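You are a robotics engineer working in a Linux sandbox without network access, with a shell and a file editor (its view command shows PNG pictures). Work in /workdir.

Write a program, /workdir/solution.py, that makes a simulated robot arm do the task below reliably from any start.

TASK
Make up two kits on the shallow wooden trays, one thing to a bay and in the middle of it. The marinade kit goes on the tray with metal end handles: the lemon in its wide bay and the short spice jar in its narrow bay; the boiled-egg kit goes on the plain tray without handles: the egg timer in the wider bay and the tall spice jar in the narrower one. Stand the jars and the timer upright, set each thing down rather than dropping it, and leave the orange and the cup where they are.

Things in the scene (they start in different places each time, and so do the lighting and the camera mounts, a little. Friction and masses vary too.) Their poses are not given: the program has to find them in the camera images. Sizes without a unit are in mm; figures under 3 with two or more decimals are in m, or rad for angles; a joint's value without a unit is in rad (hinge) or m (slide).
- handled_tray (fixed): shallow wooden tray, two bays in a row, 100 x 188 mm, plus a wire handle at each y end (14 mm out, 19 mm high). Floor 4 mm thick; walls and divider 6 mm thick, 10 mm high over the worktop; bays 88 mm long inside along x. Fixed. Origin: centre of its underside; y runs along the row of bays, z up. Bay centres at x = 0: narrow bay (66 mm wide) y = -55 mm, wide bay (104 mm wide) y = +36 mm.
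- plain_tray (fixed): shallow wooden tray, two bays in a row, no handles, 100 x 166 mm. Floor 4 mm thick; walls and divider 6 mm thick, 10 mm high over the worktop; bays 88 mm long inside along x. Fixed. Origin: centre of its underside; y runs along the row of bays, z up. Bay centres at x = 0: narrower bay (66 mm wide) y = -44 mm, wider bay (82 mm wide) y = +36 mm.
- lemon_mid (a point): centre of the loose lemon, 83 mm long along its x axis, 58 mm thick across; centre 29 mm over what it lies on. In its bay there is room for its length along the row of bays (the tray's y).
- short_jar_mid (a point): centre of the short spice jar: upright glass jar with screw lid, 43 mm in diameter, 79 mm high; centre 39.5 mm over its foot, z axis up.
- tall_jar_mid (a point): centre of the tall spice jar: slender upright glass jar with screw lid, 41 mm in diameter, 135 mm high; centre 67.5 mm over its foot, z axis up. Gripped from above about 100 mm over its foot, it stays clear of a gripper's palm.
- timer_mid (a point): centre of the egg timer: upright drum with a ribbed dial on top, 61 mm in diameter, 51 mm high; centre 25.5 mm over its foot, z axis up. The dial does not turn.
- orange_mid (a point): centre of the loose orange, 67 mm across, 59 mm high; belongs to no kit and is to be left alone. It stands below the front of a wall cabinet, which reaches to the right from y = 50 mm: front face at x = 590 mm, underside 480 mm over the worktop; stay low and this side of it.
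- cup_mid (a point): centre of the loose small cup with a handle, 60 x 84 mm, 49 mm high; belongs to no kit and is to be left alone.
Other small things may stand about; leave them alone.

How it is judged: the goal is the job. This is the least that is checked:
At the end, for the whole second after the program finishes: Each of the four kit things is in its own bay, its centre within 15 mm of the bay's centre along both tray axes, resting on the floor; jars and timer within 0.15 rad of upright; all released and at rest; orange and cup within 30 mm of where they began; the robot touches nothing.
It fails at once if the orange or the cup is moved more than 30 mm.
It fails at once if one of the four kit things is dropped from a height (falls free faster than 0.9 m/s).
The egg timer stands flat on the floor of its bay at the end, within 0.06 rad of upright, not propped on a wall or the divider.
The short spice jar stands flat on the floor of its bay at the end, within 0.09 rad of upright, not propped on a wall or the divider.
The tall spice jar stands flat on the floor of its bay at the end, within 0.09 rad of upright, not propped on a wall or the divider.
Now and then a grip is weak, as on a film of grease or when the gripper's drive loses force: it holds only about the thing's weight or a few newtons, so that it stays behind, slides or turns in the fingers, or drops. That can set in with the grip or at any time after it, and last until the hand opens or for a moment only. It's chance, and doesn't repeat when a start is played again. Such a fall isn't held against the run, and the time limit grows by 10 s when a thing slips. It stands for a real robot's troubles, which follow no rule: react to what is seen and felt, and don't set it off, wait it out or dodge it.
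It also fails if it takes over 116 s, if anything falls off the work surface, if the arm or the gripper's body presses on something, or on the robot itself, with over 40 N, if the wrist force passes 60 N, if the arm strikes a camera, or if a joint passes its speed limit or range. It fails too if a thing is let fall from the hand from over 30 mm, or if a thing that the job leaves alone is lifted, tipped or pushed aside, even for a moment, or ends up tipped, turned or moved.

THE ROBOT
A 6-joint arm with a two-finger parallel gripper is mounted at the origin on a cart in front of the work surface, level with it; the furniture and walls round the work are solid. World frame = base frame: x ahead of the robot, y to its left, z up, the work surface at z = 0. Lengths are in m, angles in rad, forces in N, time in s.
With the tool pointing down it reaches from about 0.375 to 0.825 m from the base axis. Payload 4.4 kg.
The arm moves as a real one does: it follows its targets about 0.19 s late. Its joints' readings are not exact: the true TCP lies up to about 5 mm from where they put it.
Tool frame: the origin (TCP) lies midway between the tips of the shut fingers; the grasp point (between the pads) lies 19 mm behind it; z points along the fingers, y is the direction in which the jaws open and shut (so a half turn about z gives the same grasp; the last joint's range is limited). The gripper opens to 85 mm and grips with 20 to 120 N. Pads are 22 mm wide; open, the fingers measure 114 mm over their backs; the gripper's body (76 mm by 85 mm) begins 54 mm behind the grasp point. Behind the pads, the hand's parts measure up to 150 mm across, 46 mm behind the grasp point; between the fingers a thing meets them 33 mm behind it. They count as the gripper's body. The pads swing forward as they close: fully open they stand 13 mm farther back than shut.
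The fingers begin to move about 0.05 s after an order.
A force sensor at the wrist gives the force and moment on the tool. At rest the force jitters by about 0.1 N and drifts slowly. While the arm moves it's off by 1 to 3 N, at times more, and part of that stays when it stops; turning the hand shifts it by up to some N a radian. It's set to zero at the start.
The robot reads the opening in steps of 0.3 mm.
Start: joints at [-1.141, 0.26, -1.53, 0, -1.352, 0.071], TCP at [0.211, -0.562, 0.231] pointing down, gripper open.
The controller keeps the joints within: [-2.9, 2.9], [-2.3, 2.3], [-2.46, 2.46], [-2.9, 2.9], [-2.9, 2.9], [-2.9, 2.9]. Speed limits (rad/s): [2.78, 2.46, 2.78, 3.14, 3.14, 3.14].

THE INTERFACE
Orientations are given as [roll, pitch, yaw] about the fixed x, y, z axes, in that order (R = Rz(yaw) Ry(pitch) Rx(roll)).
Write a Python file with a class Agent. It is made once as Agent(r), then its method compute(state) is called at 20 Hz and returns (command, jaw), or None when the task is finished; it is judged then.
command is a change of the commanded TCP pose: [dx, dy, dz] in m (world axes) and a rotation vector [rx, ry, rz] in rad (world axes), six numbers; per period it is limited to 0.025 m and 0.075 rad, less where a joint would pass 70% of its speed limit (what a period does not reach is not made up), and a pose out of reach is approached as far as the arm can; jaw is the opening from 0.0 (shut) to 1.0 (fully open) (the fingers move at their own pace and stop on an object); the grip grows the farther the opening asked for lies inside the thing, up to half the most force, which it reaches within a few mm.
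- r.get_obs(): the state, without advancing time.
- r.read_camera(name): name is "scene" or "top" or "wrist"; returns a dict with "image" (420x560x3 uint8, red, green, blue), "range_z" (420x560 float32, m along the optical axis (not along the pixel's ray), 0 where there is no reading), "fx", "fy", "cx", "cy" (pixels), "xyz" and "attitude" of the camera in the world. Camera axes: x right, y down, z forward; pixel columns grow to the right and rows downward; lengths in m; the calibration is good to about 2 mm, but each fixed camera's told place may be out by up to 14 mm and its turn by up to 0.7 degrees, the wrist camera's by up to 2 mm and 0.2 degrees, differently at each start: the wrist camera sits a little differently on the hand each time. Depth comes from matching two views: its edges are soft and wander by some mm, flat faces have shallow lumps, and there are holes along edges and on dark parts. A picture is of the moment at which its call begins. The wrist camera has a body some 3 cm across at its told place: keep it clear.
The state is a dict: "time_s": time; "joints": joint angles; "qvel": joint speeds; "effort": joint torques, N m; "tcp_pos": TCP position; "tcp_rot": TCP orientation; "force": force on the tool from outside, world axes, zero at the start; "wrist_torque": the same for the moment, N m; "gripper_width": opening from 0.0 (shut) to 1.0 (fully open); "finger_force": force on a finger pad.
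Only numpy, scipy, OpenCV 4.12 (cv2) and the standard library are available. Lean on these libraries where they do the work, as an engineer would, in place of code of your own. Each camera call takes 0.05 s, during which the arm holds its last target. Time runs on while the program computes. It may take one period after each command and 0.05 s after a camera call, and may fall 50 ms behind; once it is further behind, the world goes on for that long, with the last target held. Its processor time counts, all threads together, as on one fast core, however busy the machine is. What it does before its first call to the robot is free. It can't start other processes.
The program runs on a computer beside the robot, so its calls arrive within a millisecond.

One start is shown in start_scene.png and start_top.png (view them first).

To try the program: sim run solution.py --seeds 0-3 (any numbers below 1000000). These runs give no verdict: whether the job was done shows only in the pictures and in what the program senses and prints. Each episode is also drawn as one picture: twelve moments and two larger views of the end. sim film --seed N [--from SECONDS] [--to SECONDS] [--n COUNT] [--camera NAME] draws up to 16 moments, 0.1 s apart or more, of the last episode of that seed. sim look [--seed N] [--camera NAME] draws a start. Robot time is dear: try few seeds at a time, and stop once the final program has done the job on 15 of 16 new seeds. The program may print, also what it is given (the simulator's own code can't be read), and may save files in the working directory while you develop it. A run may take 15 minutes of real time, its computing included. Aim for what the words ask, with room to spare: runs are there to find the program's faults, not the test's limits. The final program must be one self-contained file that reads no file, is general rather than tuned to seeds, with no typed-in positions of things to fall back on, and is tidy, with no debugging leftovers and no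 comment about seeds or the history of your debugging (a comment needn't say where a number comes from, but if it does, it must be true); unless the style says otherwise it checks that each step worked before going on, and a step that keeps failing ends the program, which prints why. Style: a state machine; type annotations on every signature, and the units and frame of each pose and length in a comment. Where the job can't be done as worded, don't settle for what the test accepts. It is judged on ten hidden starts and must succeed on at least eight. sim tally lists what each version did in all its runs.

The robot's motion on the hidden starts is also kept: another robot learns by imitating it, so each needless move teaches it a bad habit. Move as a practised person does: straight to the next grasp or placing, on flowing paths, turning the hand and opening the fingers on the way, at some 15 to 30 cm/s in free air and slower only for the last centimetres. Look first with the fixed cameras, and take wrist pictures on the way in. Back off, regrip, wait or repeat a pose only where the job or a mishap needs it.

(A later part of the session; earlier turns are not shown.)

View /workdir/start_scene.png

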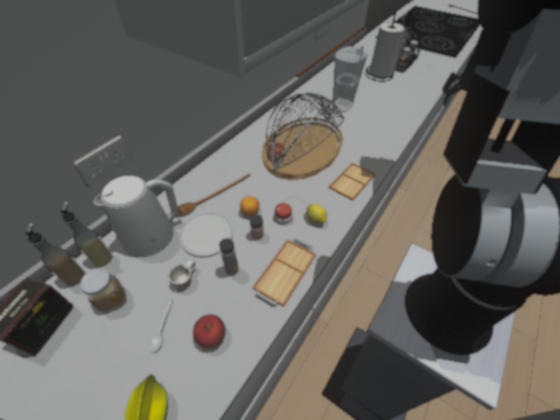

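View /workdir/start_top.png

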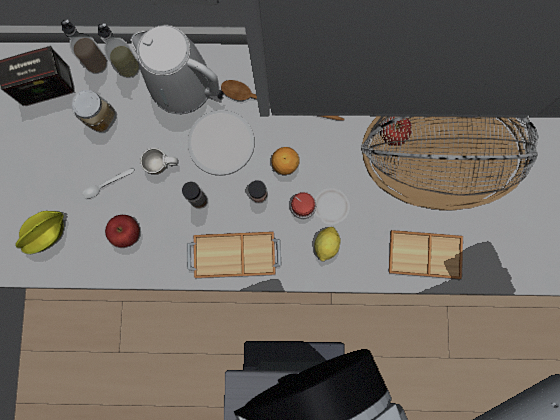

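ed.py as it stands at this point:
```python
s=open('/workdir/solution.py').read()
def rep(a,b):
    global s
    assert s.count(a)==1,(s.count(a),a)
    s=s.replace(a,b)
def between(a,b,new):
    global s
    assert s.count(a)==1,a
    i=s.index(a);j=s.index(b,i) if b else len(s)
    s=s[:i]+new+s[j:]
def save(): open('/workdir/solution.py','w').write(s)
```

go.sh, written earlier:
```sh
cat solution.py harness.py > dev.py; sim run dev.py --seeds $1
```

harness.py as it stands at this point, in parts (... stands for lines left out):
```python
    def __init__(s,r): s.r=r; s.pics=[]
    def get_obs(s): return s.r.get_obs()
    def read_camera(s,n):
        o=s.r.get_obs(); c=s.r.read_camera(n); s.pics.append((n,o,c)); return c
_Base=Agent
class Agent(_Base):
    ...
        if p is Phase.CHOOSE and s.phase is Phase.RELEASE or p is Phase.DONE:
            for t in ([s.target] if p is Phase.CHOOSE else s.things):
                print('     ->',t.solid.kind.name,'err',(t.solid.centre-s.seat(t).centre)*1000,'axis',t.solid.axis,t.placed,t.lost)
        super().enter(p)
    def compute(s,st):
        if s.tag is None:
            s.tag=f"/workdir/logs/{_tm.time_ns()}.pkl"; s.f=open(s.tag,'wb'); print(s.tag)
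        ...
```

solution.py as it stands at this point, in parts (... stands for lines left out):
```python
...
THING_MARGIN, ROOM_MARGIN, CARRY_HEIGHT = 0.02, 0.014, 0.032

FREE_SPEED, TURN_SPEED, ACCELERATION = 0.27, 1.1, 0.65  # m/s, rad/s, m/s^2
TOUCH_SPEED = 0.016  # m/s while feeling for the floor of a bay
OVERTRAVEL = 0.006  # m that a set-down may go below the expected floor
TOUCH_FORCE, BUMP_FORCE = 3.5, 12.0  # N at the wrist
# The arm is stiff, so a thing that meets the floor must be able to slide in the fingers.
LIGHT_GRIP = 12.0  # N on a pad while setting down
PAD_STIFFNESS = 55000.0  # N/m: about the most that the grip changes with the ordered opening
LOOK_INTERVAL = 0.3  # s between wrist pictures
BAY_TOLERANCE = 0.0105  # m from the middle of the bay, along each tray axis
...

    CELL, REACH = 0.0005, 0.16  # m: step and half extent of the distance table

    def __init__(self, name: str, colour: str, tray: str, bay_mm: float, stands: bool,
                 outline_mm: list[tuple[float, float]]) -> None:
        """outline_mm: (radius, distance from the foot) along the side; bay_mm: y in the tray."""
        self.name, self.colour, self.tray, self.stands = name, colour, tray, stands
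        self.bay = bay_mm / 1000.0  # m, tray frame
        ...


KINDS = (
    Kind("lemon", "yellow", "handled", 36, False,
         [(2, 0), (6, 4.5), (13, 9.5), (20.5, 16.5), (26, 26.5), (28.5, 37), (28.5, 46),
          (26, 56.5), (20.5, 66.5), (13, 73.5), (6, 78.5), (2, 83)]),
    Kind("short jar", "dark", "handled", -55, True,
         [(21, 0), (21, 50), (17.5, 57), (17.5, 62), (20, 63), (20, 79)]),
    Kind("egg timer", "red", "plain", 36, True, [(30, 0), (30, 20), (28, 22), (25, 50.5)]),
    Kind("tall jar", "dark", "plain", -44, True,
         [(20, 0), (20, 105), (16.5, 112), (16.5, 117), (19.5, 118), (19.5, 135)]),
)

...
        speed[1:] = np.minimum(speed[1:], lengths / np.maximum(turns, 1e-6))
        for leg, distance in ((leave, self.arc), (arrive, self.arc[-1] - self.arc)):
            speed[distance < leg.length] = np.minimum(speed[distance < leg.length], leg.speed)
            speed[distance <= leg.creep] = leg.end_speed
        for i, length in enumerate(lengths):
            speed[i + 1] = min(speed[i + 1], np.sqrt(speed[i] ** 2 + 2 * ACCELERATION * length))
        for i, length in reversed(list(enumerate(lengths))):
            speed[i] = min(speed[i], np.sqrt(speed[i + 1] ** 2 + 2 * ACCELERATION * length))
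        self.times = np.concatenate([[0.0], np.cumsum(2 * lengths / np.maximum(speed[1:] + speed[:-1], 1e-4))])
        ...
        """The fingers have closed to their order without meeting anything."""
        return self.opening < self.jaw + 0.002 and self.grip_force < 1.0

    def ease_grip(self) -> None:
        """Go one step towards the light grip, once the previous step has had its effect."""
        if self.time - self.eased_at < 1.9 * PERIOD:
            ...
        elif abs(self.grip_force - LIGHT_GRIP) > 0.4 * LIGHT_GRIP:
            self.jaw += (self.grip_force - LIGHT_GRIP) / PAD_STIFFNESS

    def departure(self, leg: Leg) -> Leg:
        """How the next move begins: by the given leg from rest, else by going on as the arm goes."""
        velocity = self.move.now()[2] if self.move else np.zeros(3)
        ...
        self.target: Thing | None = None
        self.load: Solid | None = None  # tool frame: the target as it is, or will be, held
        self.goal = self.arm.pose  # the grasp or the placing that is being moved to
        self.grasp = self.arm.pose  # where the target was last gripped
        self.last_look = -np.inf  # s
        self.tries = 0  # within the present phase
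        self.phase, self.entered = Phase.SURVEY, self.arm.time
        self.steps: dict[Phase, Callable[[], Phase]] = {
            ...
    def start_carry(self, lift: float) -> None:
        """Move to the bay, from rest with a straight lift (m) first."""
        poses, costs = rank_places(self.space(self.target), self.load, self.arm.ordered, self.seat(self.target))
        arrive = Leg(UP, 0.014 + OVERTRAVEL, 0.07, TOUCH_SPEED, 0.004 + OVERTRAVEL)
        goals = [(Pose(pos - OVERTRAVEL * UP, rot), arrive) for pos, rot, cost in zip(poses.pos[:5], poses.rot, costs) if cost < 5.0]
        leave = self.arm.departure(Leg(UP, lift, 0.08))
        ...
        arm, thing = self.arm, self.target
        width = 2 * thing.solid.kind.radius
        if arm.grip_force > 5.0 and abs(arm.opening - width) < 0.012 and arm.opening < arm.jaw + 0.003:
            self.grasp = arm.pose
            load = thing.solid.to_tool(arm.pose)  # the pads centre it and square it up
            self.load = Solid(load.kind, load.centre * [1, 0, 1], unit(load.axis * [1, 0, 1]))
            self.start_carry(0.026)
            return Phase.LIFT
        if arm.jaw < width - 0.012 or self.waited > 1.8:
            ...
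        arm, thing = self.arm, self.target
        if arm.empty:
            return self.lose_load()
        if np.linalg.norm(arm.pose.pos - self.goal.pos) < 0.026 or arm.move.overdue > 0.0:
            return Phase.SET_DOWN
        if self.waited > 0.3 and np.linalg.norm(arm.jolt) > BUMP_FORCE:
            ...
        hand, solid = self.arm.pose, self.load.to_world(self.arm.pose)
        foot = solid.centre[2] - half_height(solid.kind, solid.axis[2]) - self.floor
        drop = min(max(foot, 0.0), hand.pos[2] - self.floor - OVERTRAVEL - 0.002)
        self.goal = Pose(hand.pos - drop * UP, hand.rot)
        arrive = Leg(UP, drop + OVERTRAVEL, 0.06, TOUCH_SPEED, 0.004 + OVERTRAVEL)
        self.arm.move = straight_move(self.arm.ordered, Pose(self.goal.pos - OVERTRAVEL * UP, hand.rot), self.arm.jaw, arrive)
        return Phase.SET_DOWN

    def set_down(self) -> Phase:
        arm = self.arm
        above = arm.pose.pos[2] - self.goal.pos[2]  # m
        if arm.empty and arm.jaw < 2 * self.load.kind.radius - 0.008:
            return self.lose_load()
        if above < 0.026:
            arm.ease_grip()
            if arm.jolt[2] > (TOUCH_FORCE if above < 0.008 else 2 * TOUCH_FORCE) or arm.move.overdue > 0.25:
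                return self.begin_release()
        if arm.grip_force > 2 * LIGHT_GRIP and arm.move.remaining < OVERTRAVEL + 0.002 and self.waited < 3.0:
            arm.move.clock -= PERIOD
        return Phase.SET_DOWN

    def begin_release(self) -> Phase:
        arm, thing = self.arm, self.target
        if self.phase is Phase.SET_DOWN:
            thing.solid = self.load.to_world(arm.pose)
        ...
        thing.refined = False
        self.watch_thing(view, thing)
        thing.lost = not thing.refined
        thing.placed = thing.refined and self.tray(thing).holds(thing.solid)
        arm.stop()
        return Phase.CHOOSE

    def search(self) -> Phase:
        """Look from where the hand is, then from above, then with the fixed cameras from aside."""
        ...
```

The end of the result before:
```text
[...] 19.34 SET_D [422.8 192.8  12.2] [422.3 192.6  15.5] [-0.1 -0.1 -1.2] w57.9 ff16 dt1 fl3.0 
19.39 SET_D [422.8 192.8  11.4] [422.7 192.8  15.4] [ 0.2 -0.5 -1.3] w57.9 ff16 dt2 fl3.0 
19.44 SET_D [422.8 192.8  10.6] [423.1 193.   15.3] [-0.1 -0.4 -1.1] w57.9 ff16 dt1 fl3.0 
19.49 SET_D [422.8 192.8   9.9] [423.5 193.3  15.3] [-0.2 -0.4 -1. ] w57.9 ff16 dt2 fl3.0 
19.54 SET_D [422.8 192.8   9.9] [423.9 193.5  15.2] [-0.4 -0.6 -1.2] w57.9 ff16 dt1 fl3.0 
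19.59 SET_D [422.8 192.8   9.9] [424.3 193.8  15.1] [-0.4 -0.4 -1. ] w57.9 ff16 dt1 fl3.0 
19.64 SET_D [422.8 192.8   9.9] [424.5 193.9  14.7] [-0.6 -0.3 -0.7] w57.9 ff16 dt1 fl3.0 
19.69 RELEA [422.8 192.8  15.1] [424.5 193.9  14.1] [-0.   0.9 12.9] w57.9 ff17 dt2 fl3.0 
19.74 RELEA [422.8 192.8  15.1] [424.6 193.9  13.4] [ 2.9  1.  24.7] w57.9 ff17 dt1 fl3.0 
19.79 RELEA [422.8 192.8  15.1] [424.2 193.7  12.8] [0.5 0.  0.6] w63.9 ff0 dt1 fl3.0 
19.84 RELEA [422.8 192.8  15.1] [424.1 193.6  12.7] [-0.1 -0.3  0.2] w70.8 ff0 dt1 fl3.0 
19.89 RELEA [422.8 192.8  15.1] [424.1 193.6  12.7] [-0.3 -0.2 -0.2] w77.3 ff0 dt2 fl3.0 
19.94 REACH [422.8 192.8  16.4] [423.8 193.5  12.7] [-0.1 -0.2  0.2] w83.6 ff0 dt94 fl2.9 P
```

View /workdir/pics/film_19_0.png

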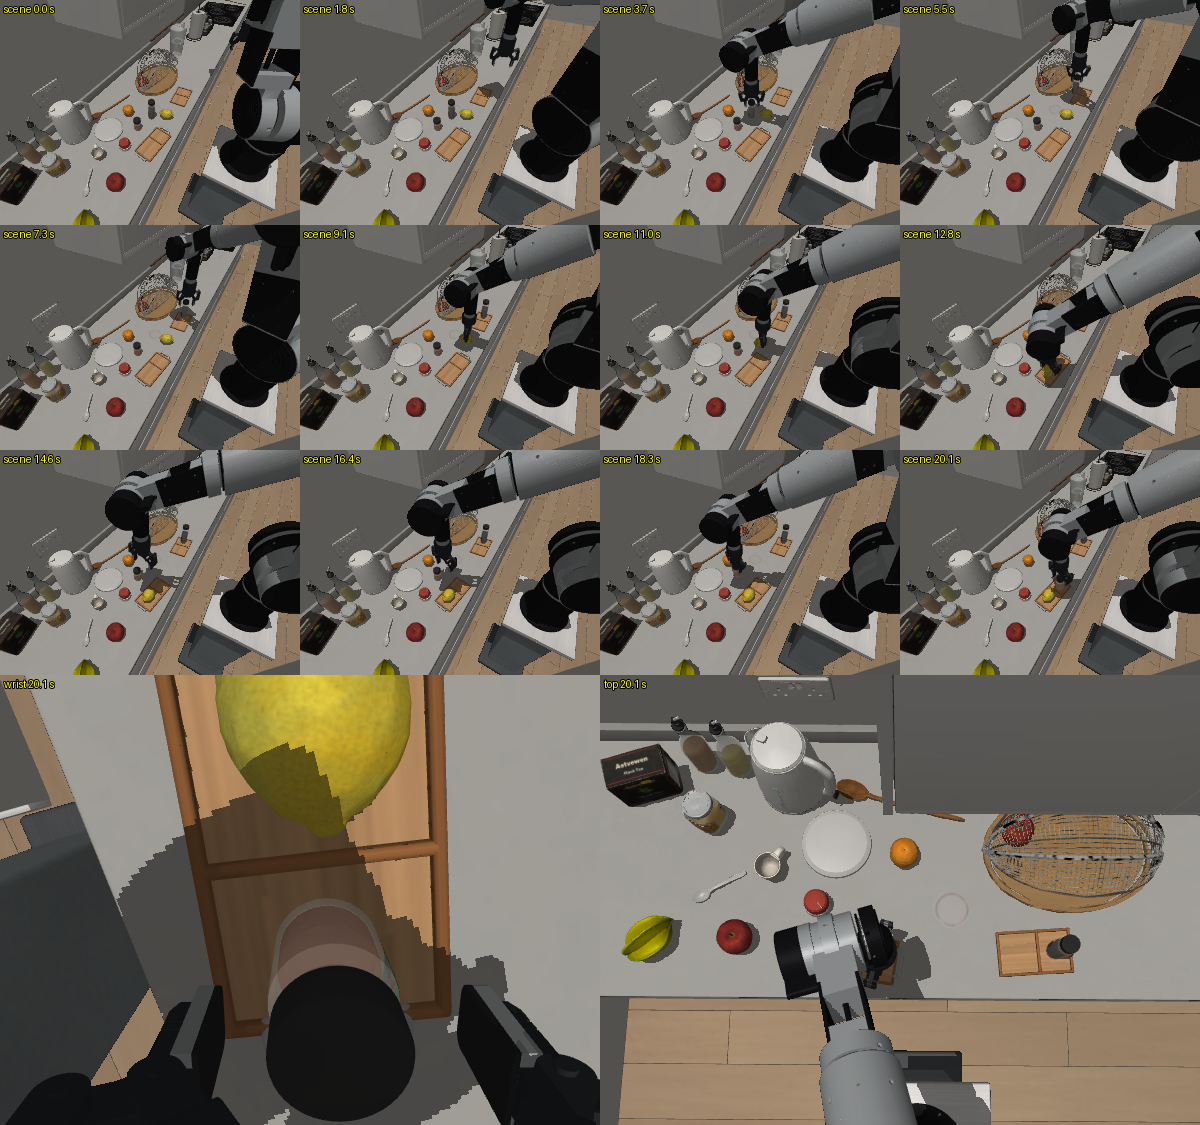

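```bash
cd /workdir; python3 - <<'E'
from ed import *
rep("OVERTRAVEL = 0.006","OVERTRAVEL = 0.008")
rep("""LIGHT_GRIP = 12.0  # N on a pad while setting down
PAD_STIFFNESS = 55000.0  # N/m: about the most that the grip changes with the ordered opening""","""LIGHT_GRIP, FULL_GRIP = 13.0, 60.0  # N on a pad while setting down, and while carrying""")
rep("TOUCH_SPEED = 0.016  # m/s while feeling for the floor of a bay","TOUCH_SPEED = 0.016  # m/s while feeling for the floor of a bay\nARRIVAL_TIME = 0.2  # s, time constant of slowing down, so that the arm does not overshoot")
rep('''bay_mm: float, stands: bool,
                 outline_mm: list[tuple[float, float]]) -> None:
        """outline_mm: (radius, distance from the foot) along the side; bay_mm: y in the tray."""''','''bay_mm: float, stands: bool, give_mm: float,
                 outline_mm: list[tuple[float, float]]) -> None:
        """outline_mm: (radius, distance from the foot) along the side; bay_mm: y in the tray."""
        self.give = give_mm / 1000.0  # m that the fingers close from first touch to the full grip''')
rep("36, False,\n","36, False, 2.8,\n");rep("-55, True,\n","-55, True, 1.2,\n");rep("36, True, [","36, True, 2.9, [");rep("-44, True,\n","-44, True, 1.2,\n")
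between("    def ease_grip(self)","    def departure(",'''    def ease_grip(self, give: float) -> None:
        """Go one step towards the light grip on a thing of that give (m), once the last step has told."""
        if self.time - self.eased_at < 2.9 * PERIOD:
            return
        self.eased_at = self.time
        excess = self.grip_force - LIGHT_GRIP
        if excess > 0.4 * LIGHT_GRIP:
            self.jaw = max(self.jaw, self.opening - 0.0001) + 0.8 * give * excess / FULL_GRIP
        elif excess < -0.6 * LIGHT_GRIP:
            self.jaw -= 0.0004

''')
rep('''            speed[distance <= leg.creep] = leg.end_speed
''','''            speed[distance <= leg.creep] = leg.end_speed
        speed = np.minimum(speed, TOUCH_SPEED + np.maximum(self.arc[-1] - self.arc - arrive.creep, 0.0) / ARRIVAL_TIME)
        speed[0] = min(speed[0], leave.end_speed)
''')
rep("arrive = Leg(UP, 0.014 + OVERTRAVEL, 0.07, TOUCH_SPEED, 0.004 + OVERTRAVEL)","arrive = Leg(UP, 0.016 + OVERTRAVEL, 0.1, TOUCH_SPEED, 0.003 + OVERTRAVEL)")
rep("0.06, TOUCH_SPEED, 0.004 + OVERTRAVEL)","0.08, TOUCH_SPEED, 0.003 + OVERTRAVEL)")
rep("self.start_carry(0.026)","self.start_carry(0.03)")
rep("< 0.026 or arm.move.overdue > 0.0:","< 0.035 or arm.move.overdue > 0.0:")
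between("    def set_down(self)","    def begin_release(",'''    def set_down(self) -> Phase:
        arm = self.arm
        above = arm.pose.pos[2] - self.goal.pos[2]  # m
        if arm.empty and self.load_width - arm.opening > 0.0005:
            return self.lose_load()
        if above < 0.027:
            arm.ease_grip(self.load.kind.give)
            touched = arm.jolt[2] > (TOUCH_FORCE if above < 0.008 else 2 * TOUCH_FORCE)
            if touched or above < -0.004 or arm.move.overdue > 0.5:
                return self.begin_release()
        if arm.grip_force > 2.5 * LIGHT_GRIP and arm.move.remaining < OVERTRAVEL + 0.003 and self.waited < 3.0:
            arm.move.clock -= PERIOD  # not onto the floor with a tight grip
        return Phase.SET_DOWN

''')
rep('''        self.grasp = self.arm.pose  # where the target was last gripped
''','''        self.grasp = self.arm.pose  # where the target was last gripped
        self.load_width = 0.0  # m between the fingers when they gripped it
''')
rep("            self.grasp = arm.pose\n","            self.grasp, self.load_width = arm.pose, arm.opening\n")
rep("self.load_width - arm.opening > 0.0005","self.load_width - arm.opening > self.load.kind.give")
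rep('''        thing.placed = thing.refined and self.tray(thing).holds(thing.solid)
        arm.stop()
''','''        thing.placed = thing.refined and self.tray(thing).holds(thing.solid)
        arm.stop()
        arm.forces.clear()
''')
rep('''        self.goal = Pose(hand.pos - drop * UP, hand.rot)
''','''        self.goal = Pose(hand.pos - drop * UP, hand.rot)
        self.arm.forces.clear()
''')
save()
h=open('harness.py').read()
h=h.replace("c=s.r.read_camera(n); s.pics.append((n,o,c))","c=s.r.read_camera(n); e=dict(c); e['range_z']=(c['range_z'].clip(0,6)*1e4).astype('u2'); e['image']=cv2.imencode('.jpg',c['image'],[1,96])[1]; s.pics.append((n,o,e))")
h=h.replace("    def compute(s,st):","""    def watch_load(s,v):
        x=super().watch_load(v)
        s.seen=None if x is None else ((x.centre-s.load.centre)*1000,angle(x.axis,s.load.axis))
        s.sl.append(s.seen); return x
    sl=[]
    def compute(s,st):""").replace("        super().enter(p)","""        if p is Phase.SET_DOWN and s.phase is not p:
            print('     inhand',[None if x is None else (x[0][[0,2]].round(1).tolist(),round(x[1],2)) for x in s.sl]); s.sl.clear()
        super().enter(p)""")
open('harness.py','w').write(h)
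E
cat >> lib.py <<'E'
def dec(c):
    c=dict(c);c['range_z']=c['range_z'].astype('f4')/1e4;c['image']=cv2.imdecode(c['image'],1);return c
E
rm logs/*; sh go.sh 0-3
```

```text
seed 0: ran (26.77 s, 0.37 s of it while the program computed)
  peaks (forces smoothed over 0.04 s; joint_speed as a share of its limit): {'wrist_N': 29.61, 'joint_speed': 0.28}
  printed:
    /workdir/logs/1799222619747802282.pkl
    0.00 REACH tall jar c=[ 0.5285 -0.0111  0.0675] ax=[0. 0. 1.] tcp=[ 0.2106 -0.5615  0.2307] yaw=[-3.14  0.   -1.21] w=0.0851 ff=0
    3.59 GRIP tall jar c=[ 0.5172 -0.0157  0.0702] ax=[0. 0. 1.] tcp=[ 0.5165 -0.0165  0.0984] yaw=[ 3.14  0.   -1.05] w=0.0720 ff=0
    4.04 LIFT tall jar c=[ 0.5172 -0.0157  0.0702] ax=[0. 0. 1.] tcp=[ 0.5182 -0.0156  0.0966] yaw=[-3.14 -0.   -1.05] w=0.0406 ff=14
    4.54 CARRY tall jar c=[ 0.5172 -0.0157  0.0702] ax=[0. 0. 1.] tcp=[ 0.5112 -0.0161  0.1075] yaw=[ 3.13  0.01 -1.05] w=0.0397 ff=60
    5.99 SET_DOWN tall jar c=[ 0.5172 -0.0157  0.0702] ax=[0. 0. 1.] tcp=[ 0.4376 -0.2959  0.1304] yaw=[-3.14 -0.   -1.05] w=0.0397 ff=60
         inhand [([-0.1, 0.3], 0.01), ([0.0, 0.4], 0.01), ([-0.1, 0.4], 0.01), ([-0.1, 0.4], 0.01), ([-0.0, 0.4], 0.01)]
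    6.79 RELEASE tall jar c=[ 0.4357 -0.3103  0.0743] ax=[-0.  0.  1.] tcp=[ 0.4359 -0.3106  0.1007] yaw=[-3.14 -0.   -1.05] w=0.0403 ff=17
         -> tall jar err [-0.114  -1.5968 -0.6073] axis [0. 0. 1.] True False
    7.04 REACH lemon c=[ 0.4412 -0.0655  0.0285] ax=[0.95 0.32 0.  ] tcp=[ 0.436  -0.3107  0.0993] yaw=[-3.14 -0.   -1.05] w=0.0681 ff=0
    9.51 GRIP lemon c=[ 0.4416 -0.0607  0.0325] ax=[0.95 0.31 0.  ] tcp=[ 0.4398 -0.0623  0.0189] yaw=[-3.14  0.01  0.31] w=0.0851 ff=0
    10.06 LIFT lemon c=[ 0.4416 -0.0607  0.0325] ax=[0.95 0.31 0.  ] tcp=[ 0.4416 -0.061   0.0188] yaw=[ 3.14 -0.    0.32] w=0.0561 ff=7
    10.46 CARRY lemon c=[ 0.4416 -0.0607  0.0325] ax=[0.95 0.31 0.  ] tcp=[ 0.4394 -0.0609  0.0292] yaw=[-3.14  0.    0.32] w=0.0537 ff=63
    12.06 SET_DOWN lemon c=[ 0.4416 -0.0607  0.0325] ax=[0.95 0.31 0.  ] tcp=[0.4274 0.1637 0.0475] yaw=[ 3.14 -0.    1.42] w=0.0537 ff=63
         inhand [([0.6, 1.4], 0.07), ([0.8, 1.4], 0.07), ([0.4, 1.4], 0.09), ([0.4, 1.4], 0.09), ([0.9, 1.4], 0.07), ([0.5, 1.4], 0.1)]
    12.71 RELEASE lemon c=[0.4298 0.1705 0.0365] ax=[0.14 0.99 0.  ] tcp=[0.4298 0.1705 0.0227] yaw=[ 3.14 -0.    1.43] w=0.0555 ff=16
         -> lemon err [3.226  1.1294 0.7597] axis [0.1799 0.9837 0.    ] True False
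    12.96 REACH short jar c=[0.5482 0.0897 0.0395] ax=[0. 0. 1.] tcp=[0.4295 0.1706 0.0212] yaw=[ 3.14 -0.    1.43] w=0.0818 ff=0
    14.97 GRIP short jar c=[0.5488 0.0915 0.0423] ax=[0. 0. 1.] tcp=[0.5498 0.0927 0.0423] yaw=[ 3.14 -0.    1.31] w=0.0741 ff=0
    15.42 LIFT short jar c=[0.5488 0.0915 0.0423] ax=[0. 0. 1.] tcp=[0.5492 0.0916 0.0396] yaw=[-3.14 -0.    1.31] w=0.0424 ff=13
    15.87 CARRY short jar c=[0.5488 0.0915 0.0423] ax=[0. 0. 1.] tcp=[0.5441 0.0904 0.0484] yaw=[-3.13  0.    1.31] w=0.0418 ff=61
    16.87 SET_DOWN short jar c=[0.5488 0.0915 0.0423] ax=[0. 0. 1.] tcp=[0.4252 0.0809 0.074 ] yaw=[ 3.14 -0.    1.31] w=0.0418 ff=61
         inhand [([-0.2, 0.2], 0.0), ([-0.3, 0.2], 0.01), ([-0.2, 0.2], 0.01), ([-0.2, 0.2], 0.0)]
    17.62 RELEASE short jar c=[0.4167 0.0806 0.0456] ax=[-0. -0.  1.] tcp=[0.4168 0.0809 0.043 ] yaw=[ 3.14 -0.    1.31] w=0.0424 ff=12
         -> short jar err [ 1.8449 -0.7244 -0.6904] axis [0. 0. 1.] True False
    17.87 REACH egg timer c=[0.5421 0.2221 0.0253] ax=[0. 0. 1.] tcp=[0.4171 0.081  0.0426] yaw=[ 3.14 -0.    1.31] w=0.0699 ff=0
    19.77 GRIP egg timer c=[0.5434 0.2214 0.0271] ax=[0. 0. 1.] tcp=[0.5431 0.2227 0.0151] yaw=[ 3.14 -0.    1.31] w=0.0851 ff=0
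    20.47 LIFT egg timer c=[0.5434 0.2214 0.0271] ax=[0. 0. 1.] tcp=[0.5437 0.2221 0.0126] yaw=[ 3.14 -0.    1.31] w=0.0573 ff=12
    20.92 CARRY egg timer c=[0.5434 0.2214 0.0271] ax=[0. 0. 1.] tcp=[0.5417 0.2211 0.0229] yaw=[-3.14  0.    1.31] w=0.0552 ff=64
    22.97 SET_DOWN egg timer c=[0.5434 0.2214 0.0271] ax=[0. 0. 1.] tcp=[ 0.4282 -0.2088  0.0461] yaw=[-3.13 -0.    1.31] w=0.0552 ff=64
         inhand [([0.1, 0.8], 0.01), ([-0.0, 0.8], 0.01), ([-0.0, 0.8], 0.0), ([-0.0, 0.8], 0.0), ([0.0, 0.8], 0.01), ([0.0, 0.7], 0.01), ([0.0, 0.8], 0.0)]
    23.87 RELEASE egg timer c=[ 0.4302 -0.2303  0.0307] ax=[-0.  0.  1.] tcp=[ 0.4304 -0.2296  0.0162] yaw=[ 3.14 -0.    1.31] w=0.0570 ff=17
         -> egg timer err [ 1.6035 -0.7025 -1.8197] axis [0. 0. 1.] True False
    24.12 WITHDRAW egg timer c=[ 0.4314 -0.2303  0.0307] ax=[0. 0. 1.] tcp=[ 0.4303 -0.2296  0.0147] yaw=[-3.14 -0.    1.31] w=0.0830 ff=0
    25.42 DONE egg timer c=[ 0.4313 -0.2304  0.0308] ax=[0. 0. 1.] tcp=[ 0.4296 -0.2286  0.0928] yaw=[-3.14 -0.    1.31] w=0.0851 ff=0
         -> lemon err [ 2.483  -0.5161  1.4186] axis [0.1913 0.9815 0.    ] True False
         -> short jar err [ 1.9449 -0.8063 -0.6416] axis [0. 0. 1.] True False
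         -> egg timer err [ 1.4916 -0.783  -1.7782] axis [0. 0. 1.] True False
         -> tall jar err [ 3.0405 -3.068  -0.5514] axis [0. 0. 1.] True False
    Both kits are made up after 25.4 s.
seed 1: ran (25.22 s, 0.32 s of it while the program computed)
  peaks (forces smoothed over 0.04 s; joint_speed as a share of its limit): {'wrist_N': 31.75, 'joint_speed': 0.28}
  printed:
    /workdir/logs/1799222619731834428.pkl
    0.00 REACH short jar c=[ 0.4159 -0.0493  0.0395] ax=[0. 0. 1.] tcp=[ 0.2106 -0.5615  0.2307] yaw=[ 3.14  0.   -1.21] w=0.0851 ff=0
    3.36 GRIP short jar c=[ 0.4186 -0.0592  0.0415] ax=[0. 0. 1.] tcp=[ 0.4185 -0.0595  0.0408] yaw=[-3.14 -0.   -1.05] w=0.0741 ff=0
    3.81 LIFT short jar c=[ 0.4186 -0.0592  0.0415] ax=[0. 0. 1.] tcp=[ 0.4194 -0.0598  0.0397] yaw=[-3.14 -0.   -1.05] w=0.0424 ff=13
    4.26 CARRY short jar c=[ 0.4186 -0.0592  0.0415] ax=[0. 0. 1.] tcp=[ 0.4127 -0.0594  0.0486] yaw=[ 3.13  0.01 -1.05] w=0.0418 ff=61
    5.66 SET_DOWN short jar c=[ 0.4186 -0.0592  0.0415] ax=[0. 0. 1.] tcp=[ 0.4224 -0.325   0.0716] yaw=[-3.14 -0.   -1.05] w=0.0418 ff=61
         inhand [([0.0, 0.4], 0.01), ([0.0, 0.4], 0.01), ([0.1, 0.4], 0.01), ([0.0, 0.4], 0.01), ([0.0, 0.4], 0.01)]
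    6.51 RELEASE short jar c=[ 0.4244 -0.3404  0.0458] ax=[-0.  0.  1.] tcp=[ 0.4249 -0.3411  0.044 ] yaw=[-3.14 -0.01 -1.05] w=0.0424 ff=12
         -> short jar err [ 1.5419 -1.1377 -0.5962] axis [0. 0. 1.] True False
    6.76 REACH lemon c=[ 0.5364 -0.0302  0.0285] ax=[ 0.92 -0.39  0.  ] tcp=[ 0.4248 -0.3411  0.0427] yaw=[-3.14 -0.   -1.05] w=0.0699 ff=0
    9.27 GRIP lemon c=[ 0.5384 -0.0268  0.0327] ax=[ 0.99 -0.16  0.  ] tcp=[ 0.5366 -0.0283  0.0208] yaw=[ 3.14  0.   -0.16] w=0.0851 ff=0
    9.82 LIFT lemon c=[ 0.5384 -0.0268  0.0327] ax=[ 0.99 -0.16  0.  ] tcp=[ 0.5383 -0.0275  0.0189] yaw=[ 3.14 -0.   -0.16] w=0.0561 ff=8
    10.27 CARRY lemon c=[ 0.5384 -0.0268  0.0327] ax=[ 0.99 -0.16  0.  ] tcp=[ 0.5367 -0.0275  0.0308] yaw=[ 3.14  0.   -0.16] w=0.0537 ff=63
    11.92 SET_DOWN lemon c=[ 0.5384 -0.0268  0.0327] ax=[ 0.99 -0.16  0.  ] tcp=[ 0.4217 -0.2368  0.0526] yaw=[-3.14 -0.   -1.42] w=0.0520 ff=74
         inhand [([-0.1, 1.4], 0.07), ([-0.2, 1.4], 0.08), ([0.1, 1.4], 0.05), ([1.5, 3.4], 0.11), ([-0.0, 3.4], 0.03), ([2.0, 3.5], 0.14)]
    12.27 RELEASE lemon c=[ 0.4115 -0.247   0.0424] ax=[ 0.13 -0.99 -0.  ] tcp=[ 0.4115 -0.247   0.0286] yaw=[ 3.14  0.   -1.44] w=0.0540 ff=7
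         -> lemon err [-1.5098 -0.2685  0.5637] axis [-0.1272 -0.9919 -0.    ] True False
    12.52 REACH egg timer c=[0.5423 0.091  0.0253] ax=[0. 0. 1.] tcp=[ 0.4108 -0.247   0.0251] yaw=[ 3.14  0.   -1.44] w=0.0803 ff=0
    14.87 GRIP egg timer c=[0.5444 0.0914 0.0269] ax=[0. 0. 1.] tcp=[0.5431 0.0891 0.0134] yaw=[ 3.14 -0.   -1.31] w=0.0851 ff=0
    15.47 LIFT egg timer c=[0.5444 0.0914 0.0269] ax=[0. 0. 1.] tcp=[0.5447 0.0908 0.0125] yaw=[-3.14 -0.   -1.31] w=0.0585 ff=6
    15.92 CARRY egg timer c=[0.5444 0.0914 0.0269] ax=[0. 0. 1.] tcp=[0.5434 0.0905 0.0246] yaw=[ 3.14 -0.   -1.31] w=0.0555 ff=64
    16.92 SET_DOWN egg timer c=[0.5444 0.0914 0.0269] ax=[0. 0. 1.] tcp=[0.4286 0.1887 0.0437] yaw=[-3.14 -0.   -1.3 ] w=0.0546 ff=63
         inhand [([-0.3, 1.0], 0.02), ([0.2, 4.0], 0.07), ([0.3, 4.0], 0.07), ([0.2, 4.0], 0.07)]
    17.32 RELEASE egg timer c=[0.4218 0.1925 0.0337] ax=[0. 0. 1.] tcp=[0.4219 0.1919 0.0193] yaw=[ 3.14 -0.   -1.31] w=0.0567 ff=16
         -> egg timer err [-0.4523 -2.2267 -1.8138] axis [0. 0. 1.] True False
    17.57 REACH tall jar c=[0.5464 0.2176 0.0675] ax=[0. 0. 1.] tcp=[0.4215 0.193  0.0183] yaw=[ 3.14 -0.   -1.31] w=0.0827 ff=0
    19.62 GRIP tall jar c=[0.5464 0.2191 0.0704] ax=[0. 0. 1.] tcp=[0.5467 0.2183 0.098 ] yaw=[-3.14 -0.   -1.31] w=0.0720 ff=0
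    20.07 LIFT tall jar c=[0.5464 0.2191 0.0704] ax=[0. 0. 1.] tcp=[0.5471 0.2189 0.0965] yaw=[-3.14 -0.   -1.31] w=0.0406 ff=13
    20.57 CARRY tall jar c=[0.5464 0.2191 0.0704] ax=[0. 0. 1.] tcp=[0.541  0.216  0.1064] yaw=[ 3.13 -0.   -1.31] w=0.0397 ff=60
    21.57 SET_DOWN tall jar c=[0.5464 0.2191 0.0704] ax=[0. 0. 1.] tcp=[0.4288 0.1185 0.1313] yaw=[-3.13  0.   -1.31] w=0.0397 ff=60
         inhand [([0.0, 0.3], 0.01), ([-0.0, 0.3], 0.01), ([-0.0, 0.3], 0.01), ([-0.1, 0.3], 0.01)]
    22.27 RELEASE tall jar c=[0.4199 0.1148 0.0737] ax=[ 0. -0.  1.] tcp=[0.42   0.1145 0.0998] yaw=[ 3.14 -0.   -1.31] w=0.0403 ff=17
         -> tall jar err [-0.5724  0.5073 -1.0408] axis [0. 0. 1.] True False
    22.52 WITHDRAW tall jar c=[0.4195 0.115  0.0736] ax=[0. 0. 1.] tcp=[0.4206 0.1147 0.0995] yaw=[-3.14 -0.   -1.31] w=0.0681 ff=0
    23.87 DONE tall jar c=[0.4194 0.1149 0.0737] ax=[0. 0. 1.] tcp=[0.4197 0.113  0.1775] yaw=[ 3.14 -0.   -1.31] w=0.0720 ff=0
         -> lemon err [-1.257   0.9999  0.8808] axis [-0.1473 -0.9891  0.    ] True False
         -> short jar err [ 0.7642 -1.1723 -0.4858] axis [0. 0. 1.] True False
         -> egg timer err [ 0.24   -1.7149 -1.7881] axis [0. 0. 1.] True False
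         -> tall jar err [-0.5963  0.4082 -0.9465] axis [0. 0. 1.] True False
    Both kits are made up after 23.9 s.
seed 2: ran (28.24 s, 0.34 s of it while the program computed)
  peaks (forces smoothed over 0.04 s; joint_speed as a share of its limit): {'wrist_N': 29.47, 'joint_speed': 0.31}
  printed:
    /workdir/logs/1799222619881421611.pkl
    0.00 REACH tall jar c=[ 0.439  -0.0699  0.0675] ax=[0. 0. 1.] tcp=[ 0.2106 -0.5615  0.2307] yaw=[ 3.14  0.   -1.21] w=0.0851 ff=0
    3.27 GRIP tall jar c=[ 0.433  -0.0646  0.0687] ax=[0. 0. 1.] tcp=[ 0.4323 -0.0654  0.0958] yaw=[ 3.14  0.   -1.05] w=0.0720 ff=0
    3.73 LIFT tall jar c=[ 0.433  -0.0646  0.0687] ax=[0. 0. 1.] tcp=[ 0.4338 -0.0646  0.0944] yaw=[-3.14 -0.   -1.05] w=0.0406 ff=14
    4.17 CARRY tall jar c=[ 0.433  -0.0646  0.0687] ax=[0. 0. 1.] tcp=[ 0.427  -0.0646  0.1036] yaw=[ 3.13  0.01 -1.05] w=0.0397 ff=60
    5.47 SET_DOWN tall jar c=[ 0.433  -0.0646  0.0687] ax=[0. 0. 1.] tcp=[ 0.4172 -0.3021  0.1266] yaw=[ 3.14  0.   -1.05] w=0.0397 ff=60
         inhand [([-0.2, 0.1], 0.01), ([-0.2, 0.1], 0.01), ([-0.1, 0.1], 0.01), ([-0.2, 0.1], 0.01), ([-0.2, 0.1], 0.01)]
    6.28 RELEASE tall jar c=[ 0.419  -0.317   0.0728] ax=[-0.  0.  1.] tcp=[ 0.4191 -0.3173  0.0985] yaw=[-3.14 -0.   -1.05] w=0.0403 ff=18
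         -> tall jar err [ 0.3459 -0.9583 -0.1443] axis [0. 0. 1.] True False
    6.53 REACH lemon c=[ 0.5333 -0.022   0.0285] ax=[ 0.99 -0.16  0.  ] tcp=[ 0.4191 -0.3173  0.0973] yaw=[-3.14 -0.   -1.05] w=0.0681 ff=0
    8.94 GRIP lemon c=[ 0.534  -0.0253  0.0318] ax=[ 1.   -0.09  0.  ] tcp=[ 0.5327 -0.0269  0.0203] yaw=[ 3.14  0.   -0.1 ] w=0.0851 ff=0
    9.44 LIFT lemon c=[ 0.534  -0.0253  0.0318] ax=[ 1.   -0.09  0.  ] tcp=[ 0.5345 -0.0258  0.0183] yaw=[ 3.14 -0.   -0.09] w=0.0567 ff=5
    9.89 CARRY lemon c=[ 0.534  -0.0253  0.0318] ax=[ 1.   -0.09  0.  ] tcp=[ 0.5321 -0.0259  0.0293] yaw=[ 3.14  0.01 -0.09] w=0.0540 ff=63
    11.79 SET_DOWN lemon c=[ 0.534  -0.0253  0.0318] ax=[ 1.   -0.09  0.  ] tcp=[0.4309 0.1694 0.0514] yaw=[ 3.13 -0.01  1.44] w=0.0540 ff=63
         inhand [([0.0, 1.4], 0.09), ([0.2, 1.4], 0.07), ([0.2, 1.4], 0.07), ([0.0, 1.4], 0.08), ([0.2, 1.4], 0.08), ([0.2, 1.4], 0.08), ([0.3, 1.4], 0.06)]
    12.29 RELEASE lemon c=[0.4227 0.1698 0.0358] ax=[ 0.12  0.99 -0.  ] tcp=[0.4228 0.1703 0.0224] yaw=[-3.14 -0.    1.45] w=0.0558 ff=17
         -> lemon err [ 1.3703 -0.4106  0.7593] axis [ 0.1219  0.9925 -0.    ] True False
    12.54 REACH short jar c=[0.5495 0.2274 0.0395] ax=[0. 0. 1.] tcp=[0.4236 0.1716 0.0223] yaw=[ 3.14 -0.    1.45] w=0.0821 ff=0
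    14.29 GRIP short jar c=[0.5539 0.2267 0.0415] ax=[0. 0. 1.] tcp=[0.5519 0.2261 0.0407] yaw=[-3.14 -0.    1.57] w=0.0741 ff=0
    14.74 LIFT short jar c=[0.5539 0.2267 0.0415] ax=[0. 0. 1.] tcp=[0.5538 0.2272 0.0397] yaw=[ 3.14 -0.    1.57] w=0.0424 ff=13
    15.2 s: the grip on the short jar does not hold.
    15.19 SET_DOWN short jar c=[0.5539 0.2267 0.0415] ax=[0. 0. 1.] tcp=[0.5526 0.226  0.0502] yaw=[-3.14  0.    1.57] w=0.0427 ff=2
         inhand [([0.5, 10.4], 0.01)]
    15.94 RELEASE short jar c=[0.5546 0.227  0.0442] ax=[ 0.   -0.01  1.  ] tcp=[0.5546 0.227  0.0528] yaw=[-3.14 -0.    1.57] w=0.0424 ff=17
         -> short jar err [143.7868 146.0203  -3.7725] axis [0. 0. 1.] False False
    16.19 REACH short jar c=[0.5557 0.2271 0.0415] ax=[0. 0. 1.] tcp=[0.5537 0.2265 0.0516] yaw=[-3.14  0.    1.57] w=0.0699 ff=0
    16.84 GRIP short jar c=[0.5557 0.2271 0.0415] ax=[0. 0. 1.] tcp=[0.5551 0.2272 0.0401] yaw=[-3.14 -0.    1.57] w=0.0741 ff=0
    17.29 LIFT short jar c=[0.5557 0.2271 0.0415] ax=[0. 0. 1.] tcp=[0.5547 0.227  0.0374] yaw=[-3.14 -0.    1.57] w=0.0424 ff=13
    17.74 CARRY short jar c=[0.5557 0.2271 0.0415] ax=[0. 0. 1.] tcp=[0.5517 0.2253 0.0496] yaw=[-3.13  0.    1.57] w=0.0418 ff=61
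    18.94 SET_DOWN short jar c=[0.5557 0.2271 0.0415] ax=[0. 0. 1.] tcp=[0.4214 0.085  0.0711] yaw=[ 3.13 -0.    1.57] w=0.0424 ff=14
         inhand [([-0.2, 0.2], 0.01), ([-0.1, 0.2], 0.01), ([-0.1, 0.1], 0.01), ([-0.2, 0.1], 0.01)]
    19.34 RELEASE short jar c=[0.4124 0.0808 0.049 ] ax=[0. 0. 1.] tcp=[0.4124 0.0807 0.0449] yaw=[-3.14  0.    1.57] w=0.0424 ff=27
         -> short jar err [ 1.4031 -1.7021 -0.8392] axis [0. 0. 1.] True False
    19.59 REACH egg timer c=[0.5558 0.0891 0.0253] ax=[0. 0. 1.] tcp=[0.4117 0.0804 0.0432] yaw=[-3.14  0.    1.57] w=0.0699 ff=0
    21.64 GRIP egg timer c=[0.5531 0.0937 0.026 ] ax=[0. 0. 1.] tcp=[0.554  0.0938 0.0126] yaw=[ 3.14 -0.    1.57] w=0.0851 ff=0
    22.29 LIFT egg timer c=[0.5531 0.0937 0.026 ] ax=[0. 0. 1.] tcp=[0.5533 0.0931 0.0102] yaw=[ 3.14 -0.    1.57] w=0.0579 ff=7
    22.74 CARRY egg timer c=[0.5531 0.0937 0.026 ] ax=[0. 0. 1.] tcp=[0.5501 0.0923 0.02  ] yaw=[-3.13  0.    1.57] w=0.0555 ff=64
    24.44 SET_DOWN egg timer c=[0.5531 0.0937 0.026 ] ax=[0. 0. 1.] tcp=[ 0.4302 -0.2272  0.0443] yaw=[-3.14 -0.    1.57] w=0.0555 ff=64
         inhand [([-0.2, 0.8], 0.01), ([-0.1, 0.8], 0.01), ([-0.1, 0.8], 0.0), ([-0.2, 0.7], 0.0), ([-0.1, 0.7], 0.01), ([-0.1, 0.7], 0.0)]
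    25.29 RELEASE egg timer c=[ 0.4299 -0.2377  0.0294] ax=[-0. -0.  1.] tcp=[ 0.4299 -0.2383  0.0136] yaw=[ 3.14 -0.    1.57] w=0.0573 ff=18
         -> egg timer err [ 2.3454 -0.4721 -1.3495] axis [0. 0. 1.] True False
    25.54 WITHDRAW egg timer c=[ 0.4312 -0.2376  0.0298] ax=[0. 0. 1.] tcp=[ 0.4296 -0.2381  0.0119] yaw=[ 3.14 -0.    1.57] w=0.0833 ff=0
    26.89 DONE egg timer c=[ 0.4317 -0.2376  0.0297] ax=[0. 0. 1.] tcp=[ 0.4293 -0.2363  0.091 ] yaw=[-3.14 -0.    1.57] w=0.0851 ff=0
         -> lemon err [ 1.2033 -2.4522  0.8021] axis [0.0824 0.9966 0.    ] True False
         -> short jar err [ 1.6463 -1.8455 -1.041 ] axis [0. 0. 1.] True False
         -> egg timer err [ 2.8688 -0.4943 -1.4474] axis [0. 0. 1.] True False
         -> tall jar err [ 3.8156 -3.3845 -0.0119] axis [0. 0. 1.] True False
    Both kits are made up after 26.9 s.
seed 3: ran (26.52 s, 0.38 s of it while the program computed)
  peaks (forces smoothed over 0.04 s; joint_speed as a share of its limit): {'wrist_N': 33.66, 'joint_speed': 0.33}
  printed:
    /workdir/logs/1799222619710035886.pkl
    0.00 REACH lemon c=[ 0.4257 -0.0695  0.0285] ax=[ 0.98 -0.21  0.  ] tcp=[ 0.2106 -0.5615  0.2307] yaw=[ 3.14  0.   -1.21] w=0.0851 ff=0
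    3.30 GRIP lemon c=[ 0.4211 -0.0709  0.0321] ax=[ 1.   -0.08  0.  ] tcp=[ 0.4178 -0.0719  0.0187] yaw=[-3.14  0.   -0.08] w=0.0851 ff=0
    3.85 LIFT lemon c=[ 0.4211 -0.0709  0.0321] ax=[ 1.   -0.08  0.  ] tcp=[ 0.4214 -0.0712  0.0184] yaw=[-3.14 -0.   -0.08] w=0.0561 ff=10
    4.30 CARRY lemon c=[ 0.4211 -0.0709  0.0321] ax=[ 1.   -0.08  0.  ] tcp=[ 0.4193 -0.071   0.031 ] yaw=[ 3.14  0.01 -0.08] w=0.0540 ff=63
    6.00 SET_DOWN lemon c=[ 0.4211 -0.0709  0.0321] ax=[ 1.   -0.08  0.  ] tcp=[ 0.4093 -0.2336  0.0524] yaw=[-3.14 -0.   -1.52] w=0.0540 ff=63
         inhand [([-0.1, 1.4], 0.09), ([-0.1, 1.3], 0.08), ([0.0, 1.4], 0.08), ([0.2, 1.3], 0.05), ([-0.2, 1.3], 0.09), ([0.1, 1.3], 0.06)]
    6.80 RELEASE lemon c=[ 0.4096 -0.2502  0.0361] ax=[ 0.02 -1.    0.  ] tcp=[ 0.4097 -0.2506  0.0223] yaw=[-3.14 -0.   -1.55] w=0.0558 ff=15
         -> lemon err [ 1.4624 -1.7883  0.6586] axis [-0.0029 -1.      0.    ] True False
    7.05 REACH egg timer c=[ 0.5299 -0.0164  0.0253] ax=[0. 0. 1.] tcp=[ 0.4091 -0.2507  0.0205] yaw=[-3.14 -0.   -1.55] w=0.0821 ff=0
    9.12 GRIP egg timer c=[ 0.5327 -0.0156  0.0269] ax=[0. 0. 1.] tcp=[ 0.531  -0.0178  0.0131] yaw=[ 3.14 -0.   -1.57] w=0.0851 ff=0
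    9.78 LIFT egg timer c=[ 0.5327 -0.0156  0.0269] ax=[0. 0. 1.] tcp=[ 0.5335 -0.0164  0.0129] yaw=[-3.14 -0.   -1.57] w=0.0579 ff=9
    10.22 CARRY egg timer c=[ 0.5327 -0.0156  0.0269] ax=[0. 0. 1.] tcp=[ 0.5313 -0.016   0.0245] yaw=[ 3.14 -0.   -1.57] w=0.0552 ff=63
    11.38 SET_DOWN egg timer c=[ 0.5327 -0.0156  0.0269] ax=[0. 0. 1.] tcp=[0.4264 0.1566 0.0484] yaw=[-3.14 -0.   -1.57] w=0.0552 ff=63
         inhand [([-0.4, 0.9], 0.01), ([-0.3, 0.9], 0.01), ([-0.5, 0.9], 0.01), ([-0.3, 0.9], 0.01)]
    12.28 RELEASE egg timer c=[0.4194 0.1717 0.0303] ax=[-0. -0.  1.] tcp=[0.4194 0.1709 0.0163] yaw=[-3.14 -0.   -1.57] w=0.0576 ff=18
         -> egg timer err [-0.6046  0.2857 -1.2987] axis [0. 0. 1.] True False
    12.53 REACH tall jar c=[0.5622 0.2118 0.0675] ax=[0. 0. 1.] tcp=[0.4189 0.1705 0.0144] yaw=[-3.14 -0.   -1.57] w=0.0833 ff=0
    14.68 GRIP tall jar c=[0.5631 0.2135 0.0705] ax=[0. 0. 1.] tcp=[0.5643 0.2132 0.0984] yaw=[-3.14 -0.   -1.57] w=0.0720 ff=0
    15.12 LIFT tall jar c=[0.5631 0.2135 0.0705] ax=[0. 0. 1.] tcp=[0.5639 0.2132 0.096 ] yaw=[-3.14 -0.   -1.57] w=0.0406 ff=13
    15.62 CARRY tall jar c=[0.5631 0.2135 0.0705] ax=[0. 0. 1.] tcp=[0.5579 0.2104 0.107 ] yaw=[ 3.13 -0.01 -1.57] w=0.0397 ff=60
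    16.73 SET_DOWN tall jar c=[0.5631 0.2135 0.0705] ax=[0. 0. 1.] tcp=[0.4198 0.099  0.1314] yaw=[-3.13  0.   -1.57] w=0.0397 ff=60
         inhand [([-0.2, 0.3], 0.01), ([-0.2, 0.3], 0.01), ([-0.1, 0.2], 0.01), ([-0.2, 0.2], 0.01)]
    17.43 RELEASE tall jar c=[0.4101 0.0923 0.0736] ax=[0. 0. 1.] tcp=[0.4101 0.092  0.0992] yaw=[ 3.14 -0.   -1.57] w=0.0403 ff=16
         -> tall jar err [-0.8991 -0.0326 -0.57  ] axis [0. 0. 1.] True False
    17.68 REACH short jar c=[0.5524 0.1015 0.0395] ax=[0. 0. 1.] tcp=[0.4105 0.0921 0.0988] yaw=[-3.14 -0.   -1.57] w=0.0681 ff=0
    19.77 GRIP short jar c=[0.5497 0.1036 0.0422] ax=[0. 0. 1.] tcp=[0.5499 0.1039 0.0417] yaw=[-3.14 -0.   -1.57] w=0.0741 ff=0
    20.23 LIFT short jar c=[0.5497 0.1036 0.0422] ax=[0. 0. 1.] tcp=[0.5508 0.1036 0.0406] yaw=[-3.14 -0.   -1.57] w=0.0424 ff=13
    20.73 CARRY short jar c=[0.5497 0.1036 0.0422] ax=[0. 0. 1.] tcp=[0.5445 0.1019 0.0524] yaw=[ 3.13 -0.   -1.57] w=0.0418 ff=61
    22.93 SET_DOWN short jar c=[0.5497 0.1036 0.0422] ax=[0. 0. 1.] tcp=[ 0.4062 -0.3343  0.0757] yaw=[ 3.14  0.   -1.58] w=0.0418 ff=61
         inhand [([-0.2, 0.3], 0.0), ([-0.2, 0.3], 0.0), ([-0.2, 0.3], 0.0), ([-0.2, 0.3], 0.01), ([-0.2, 0.3], 0.01), ([-0.3, 0.3], 0.0), ([-0.2, 0.3], 0.01), ([-0.3, 0.4], 0.0)]
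    23.68 RELEASE short jar c=[ 0.4106 -0.3409  0.0461] ax=[-0.  0.  1.] tcp=[ 0.4106 -0.341   0.0445] yaw=[-3.14 -0.   -1.57] w=0.0424 ff=12
         -> short jar err [ 0.513  -0.8696 -0.422 ] axis [0. 0. 1.] True False
    23.93 WITHDRAW short jar c=[ 0.4094 -0.3408  0.0461] ax=[0. 0. 1.] tcp=[ 0.4104 -0.3411  0.0431] yaw=[-3.14 -0.   -1.57] w=0.0699 ff=0
    25.18 DONE short jar c=[ 0.4095 -0.3408  0.0459] ax=[0. 0. 1.] tcp=[ 0.4086 -0.34    0.1229] yaw=[ 3.14 -0.   -1.57] w=0.0741 ff=0
         -> lemon err [ 1.0976 -2.0655  0.1903] axis [ 0.0092 -1.      0.    ] True False
         -> short jar err [ 0.5742 -0.8731 -0.5611] axis [0. 0. 1.] True False
         -> egg timer err [-0.1639 -0.2074 -1.8617] axis [0. 0. 1.] True False
         -> tall jar err [-0.6012 -0.1417 -0.7379] axis [0. 0. 1.] True False
    Both kits are made up after 25.2 s.
seed 0 drawn, picture: /workdir/pics/film_23_0.png
seed 1 drawn, picture: /workdir/pics/film_23_1.png
seed 2 drawn, picture: /workdir/pics/film_23_2.png
seed 3 drawn, picture: /workdir/pics/film_23_3.png
4 run
```

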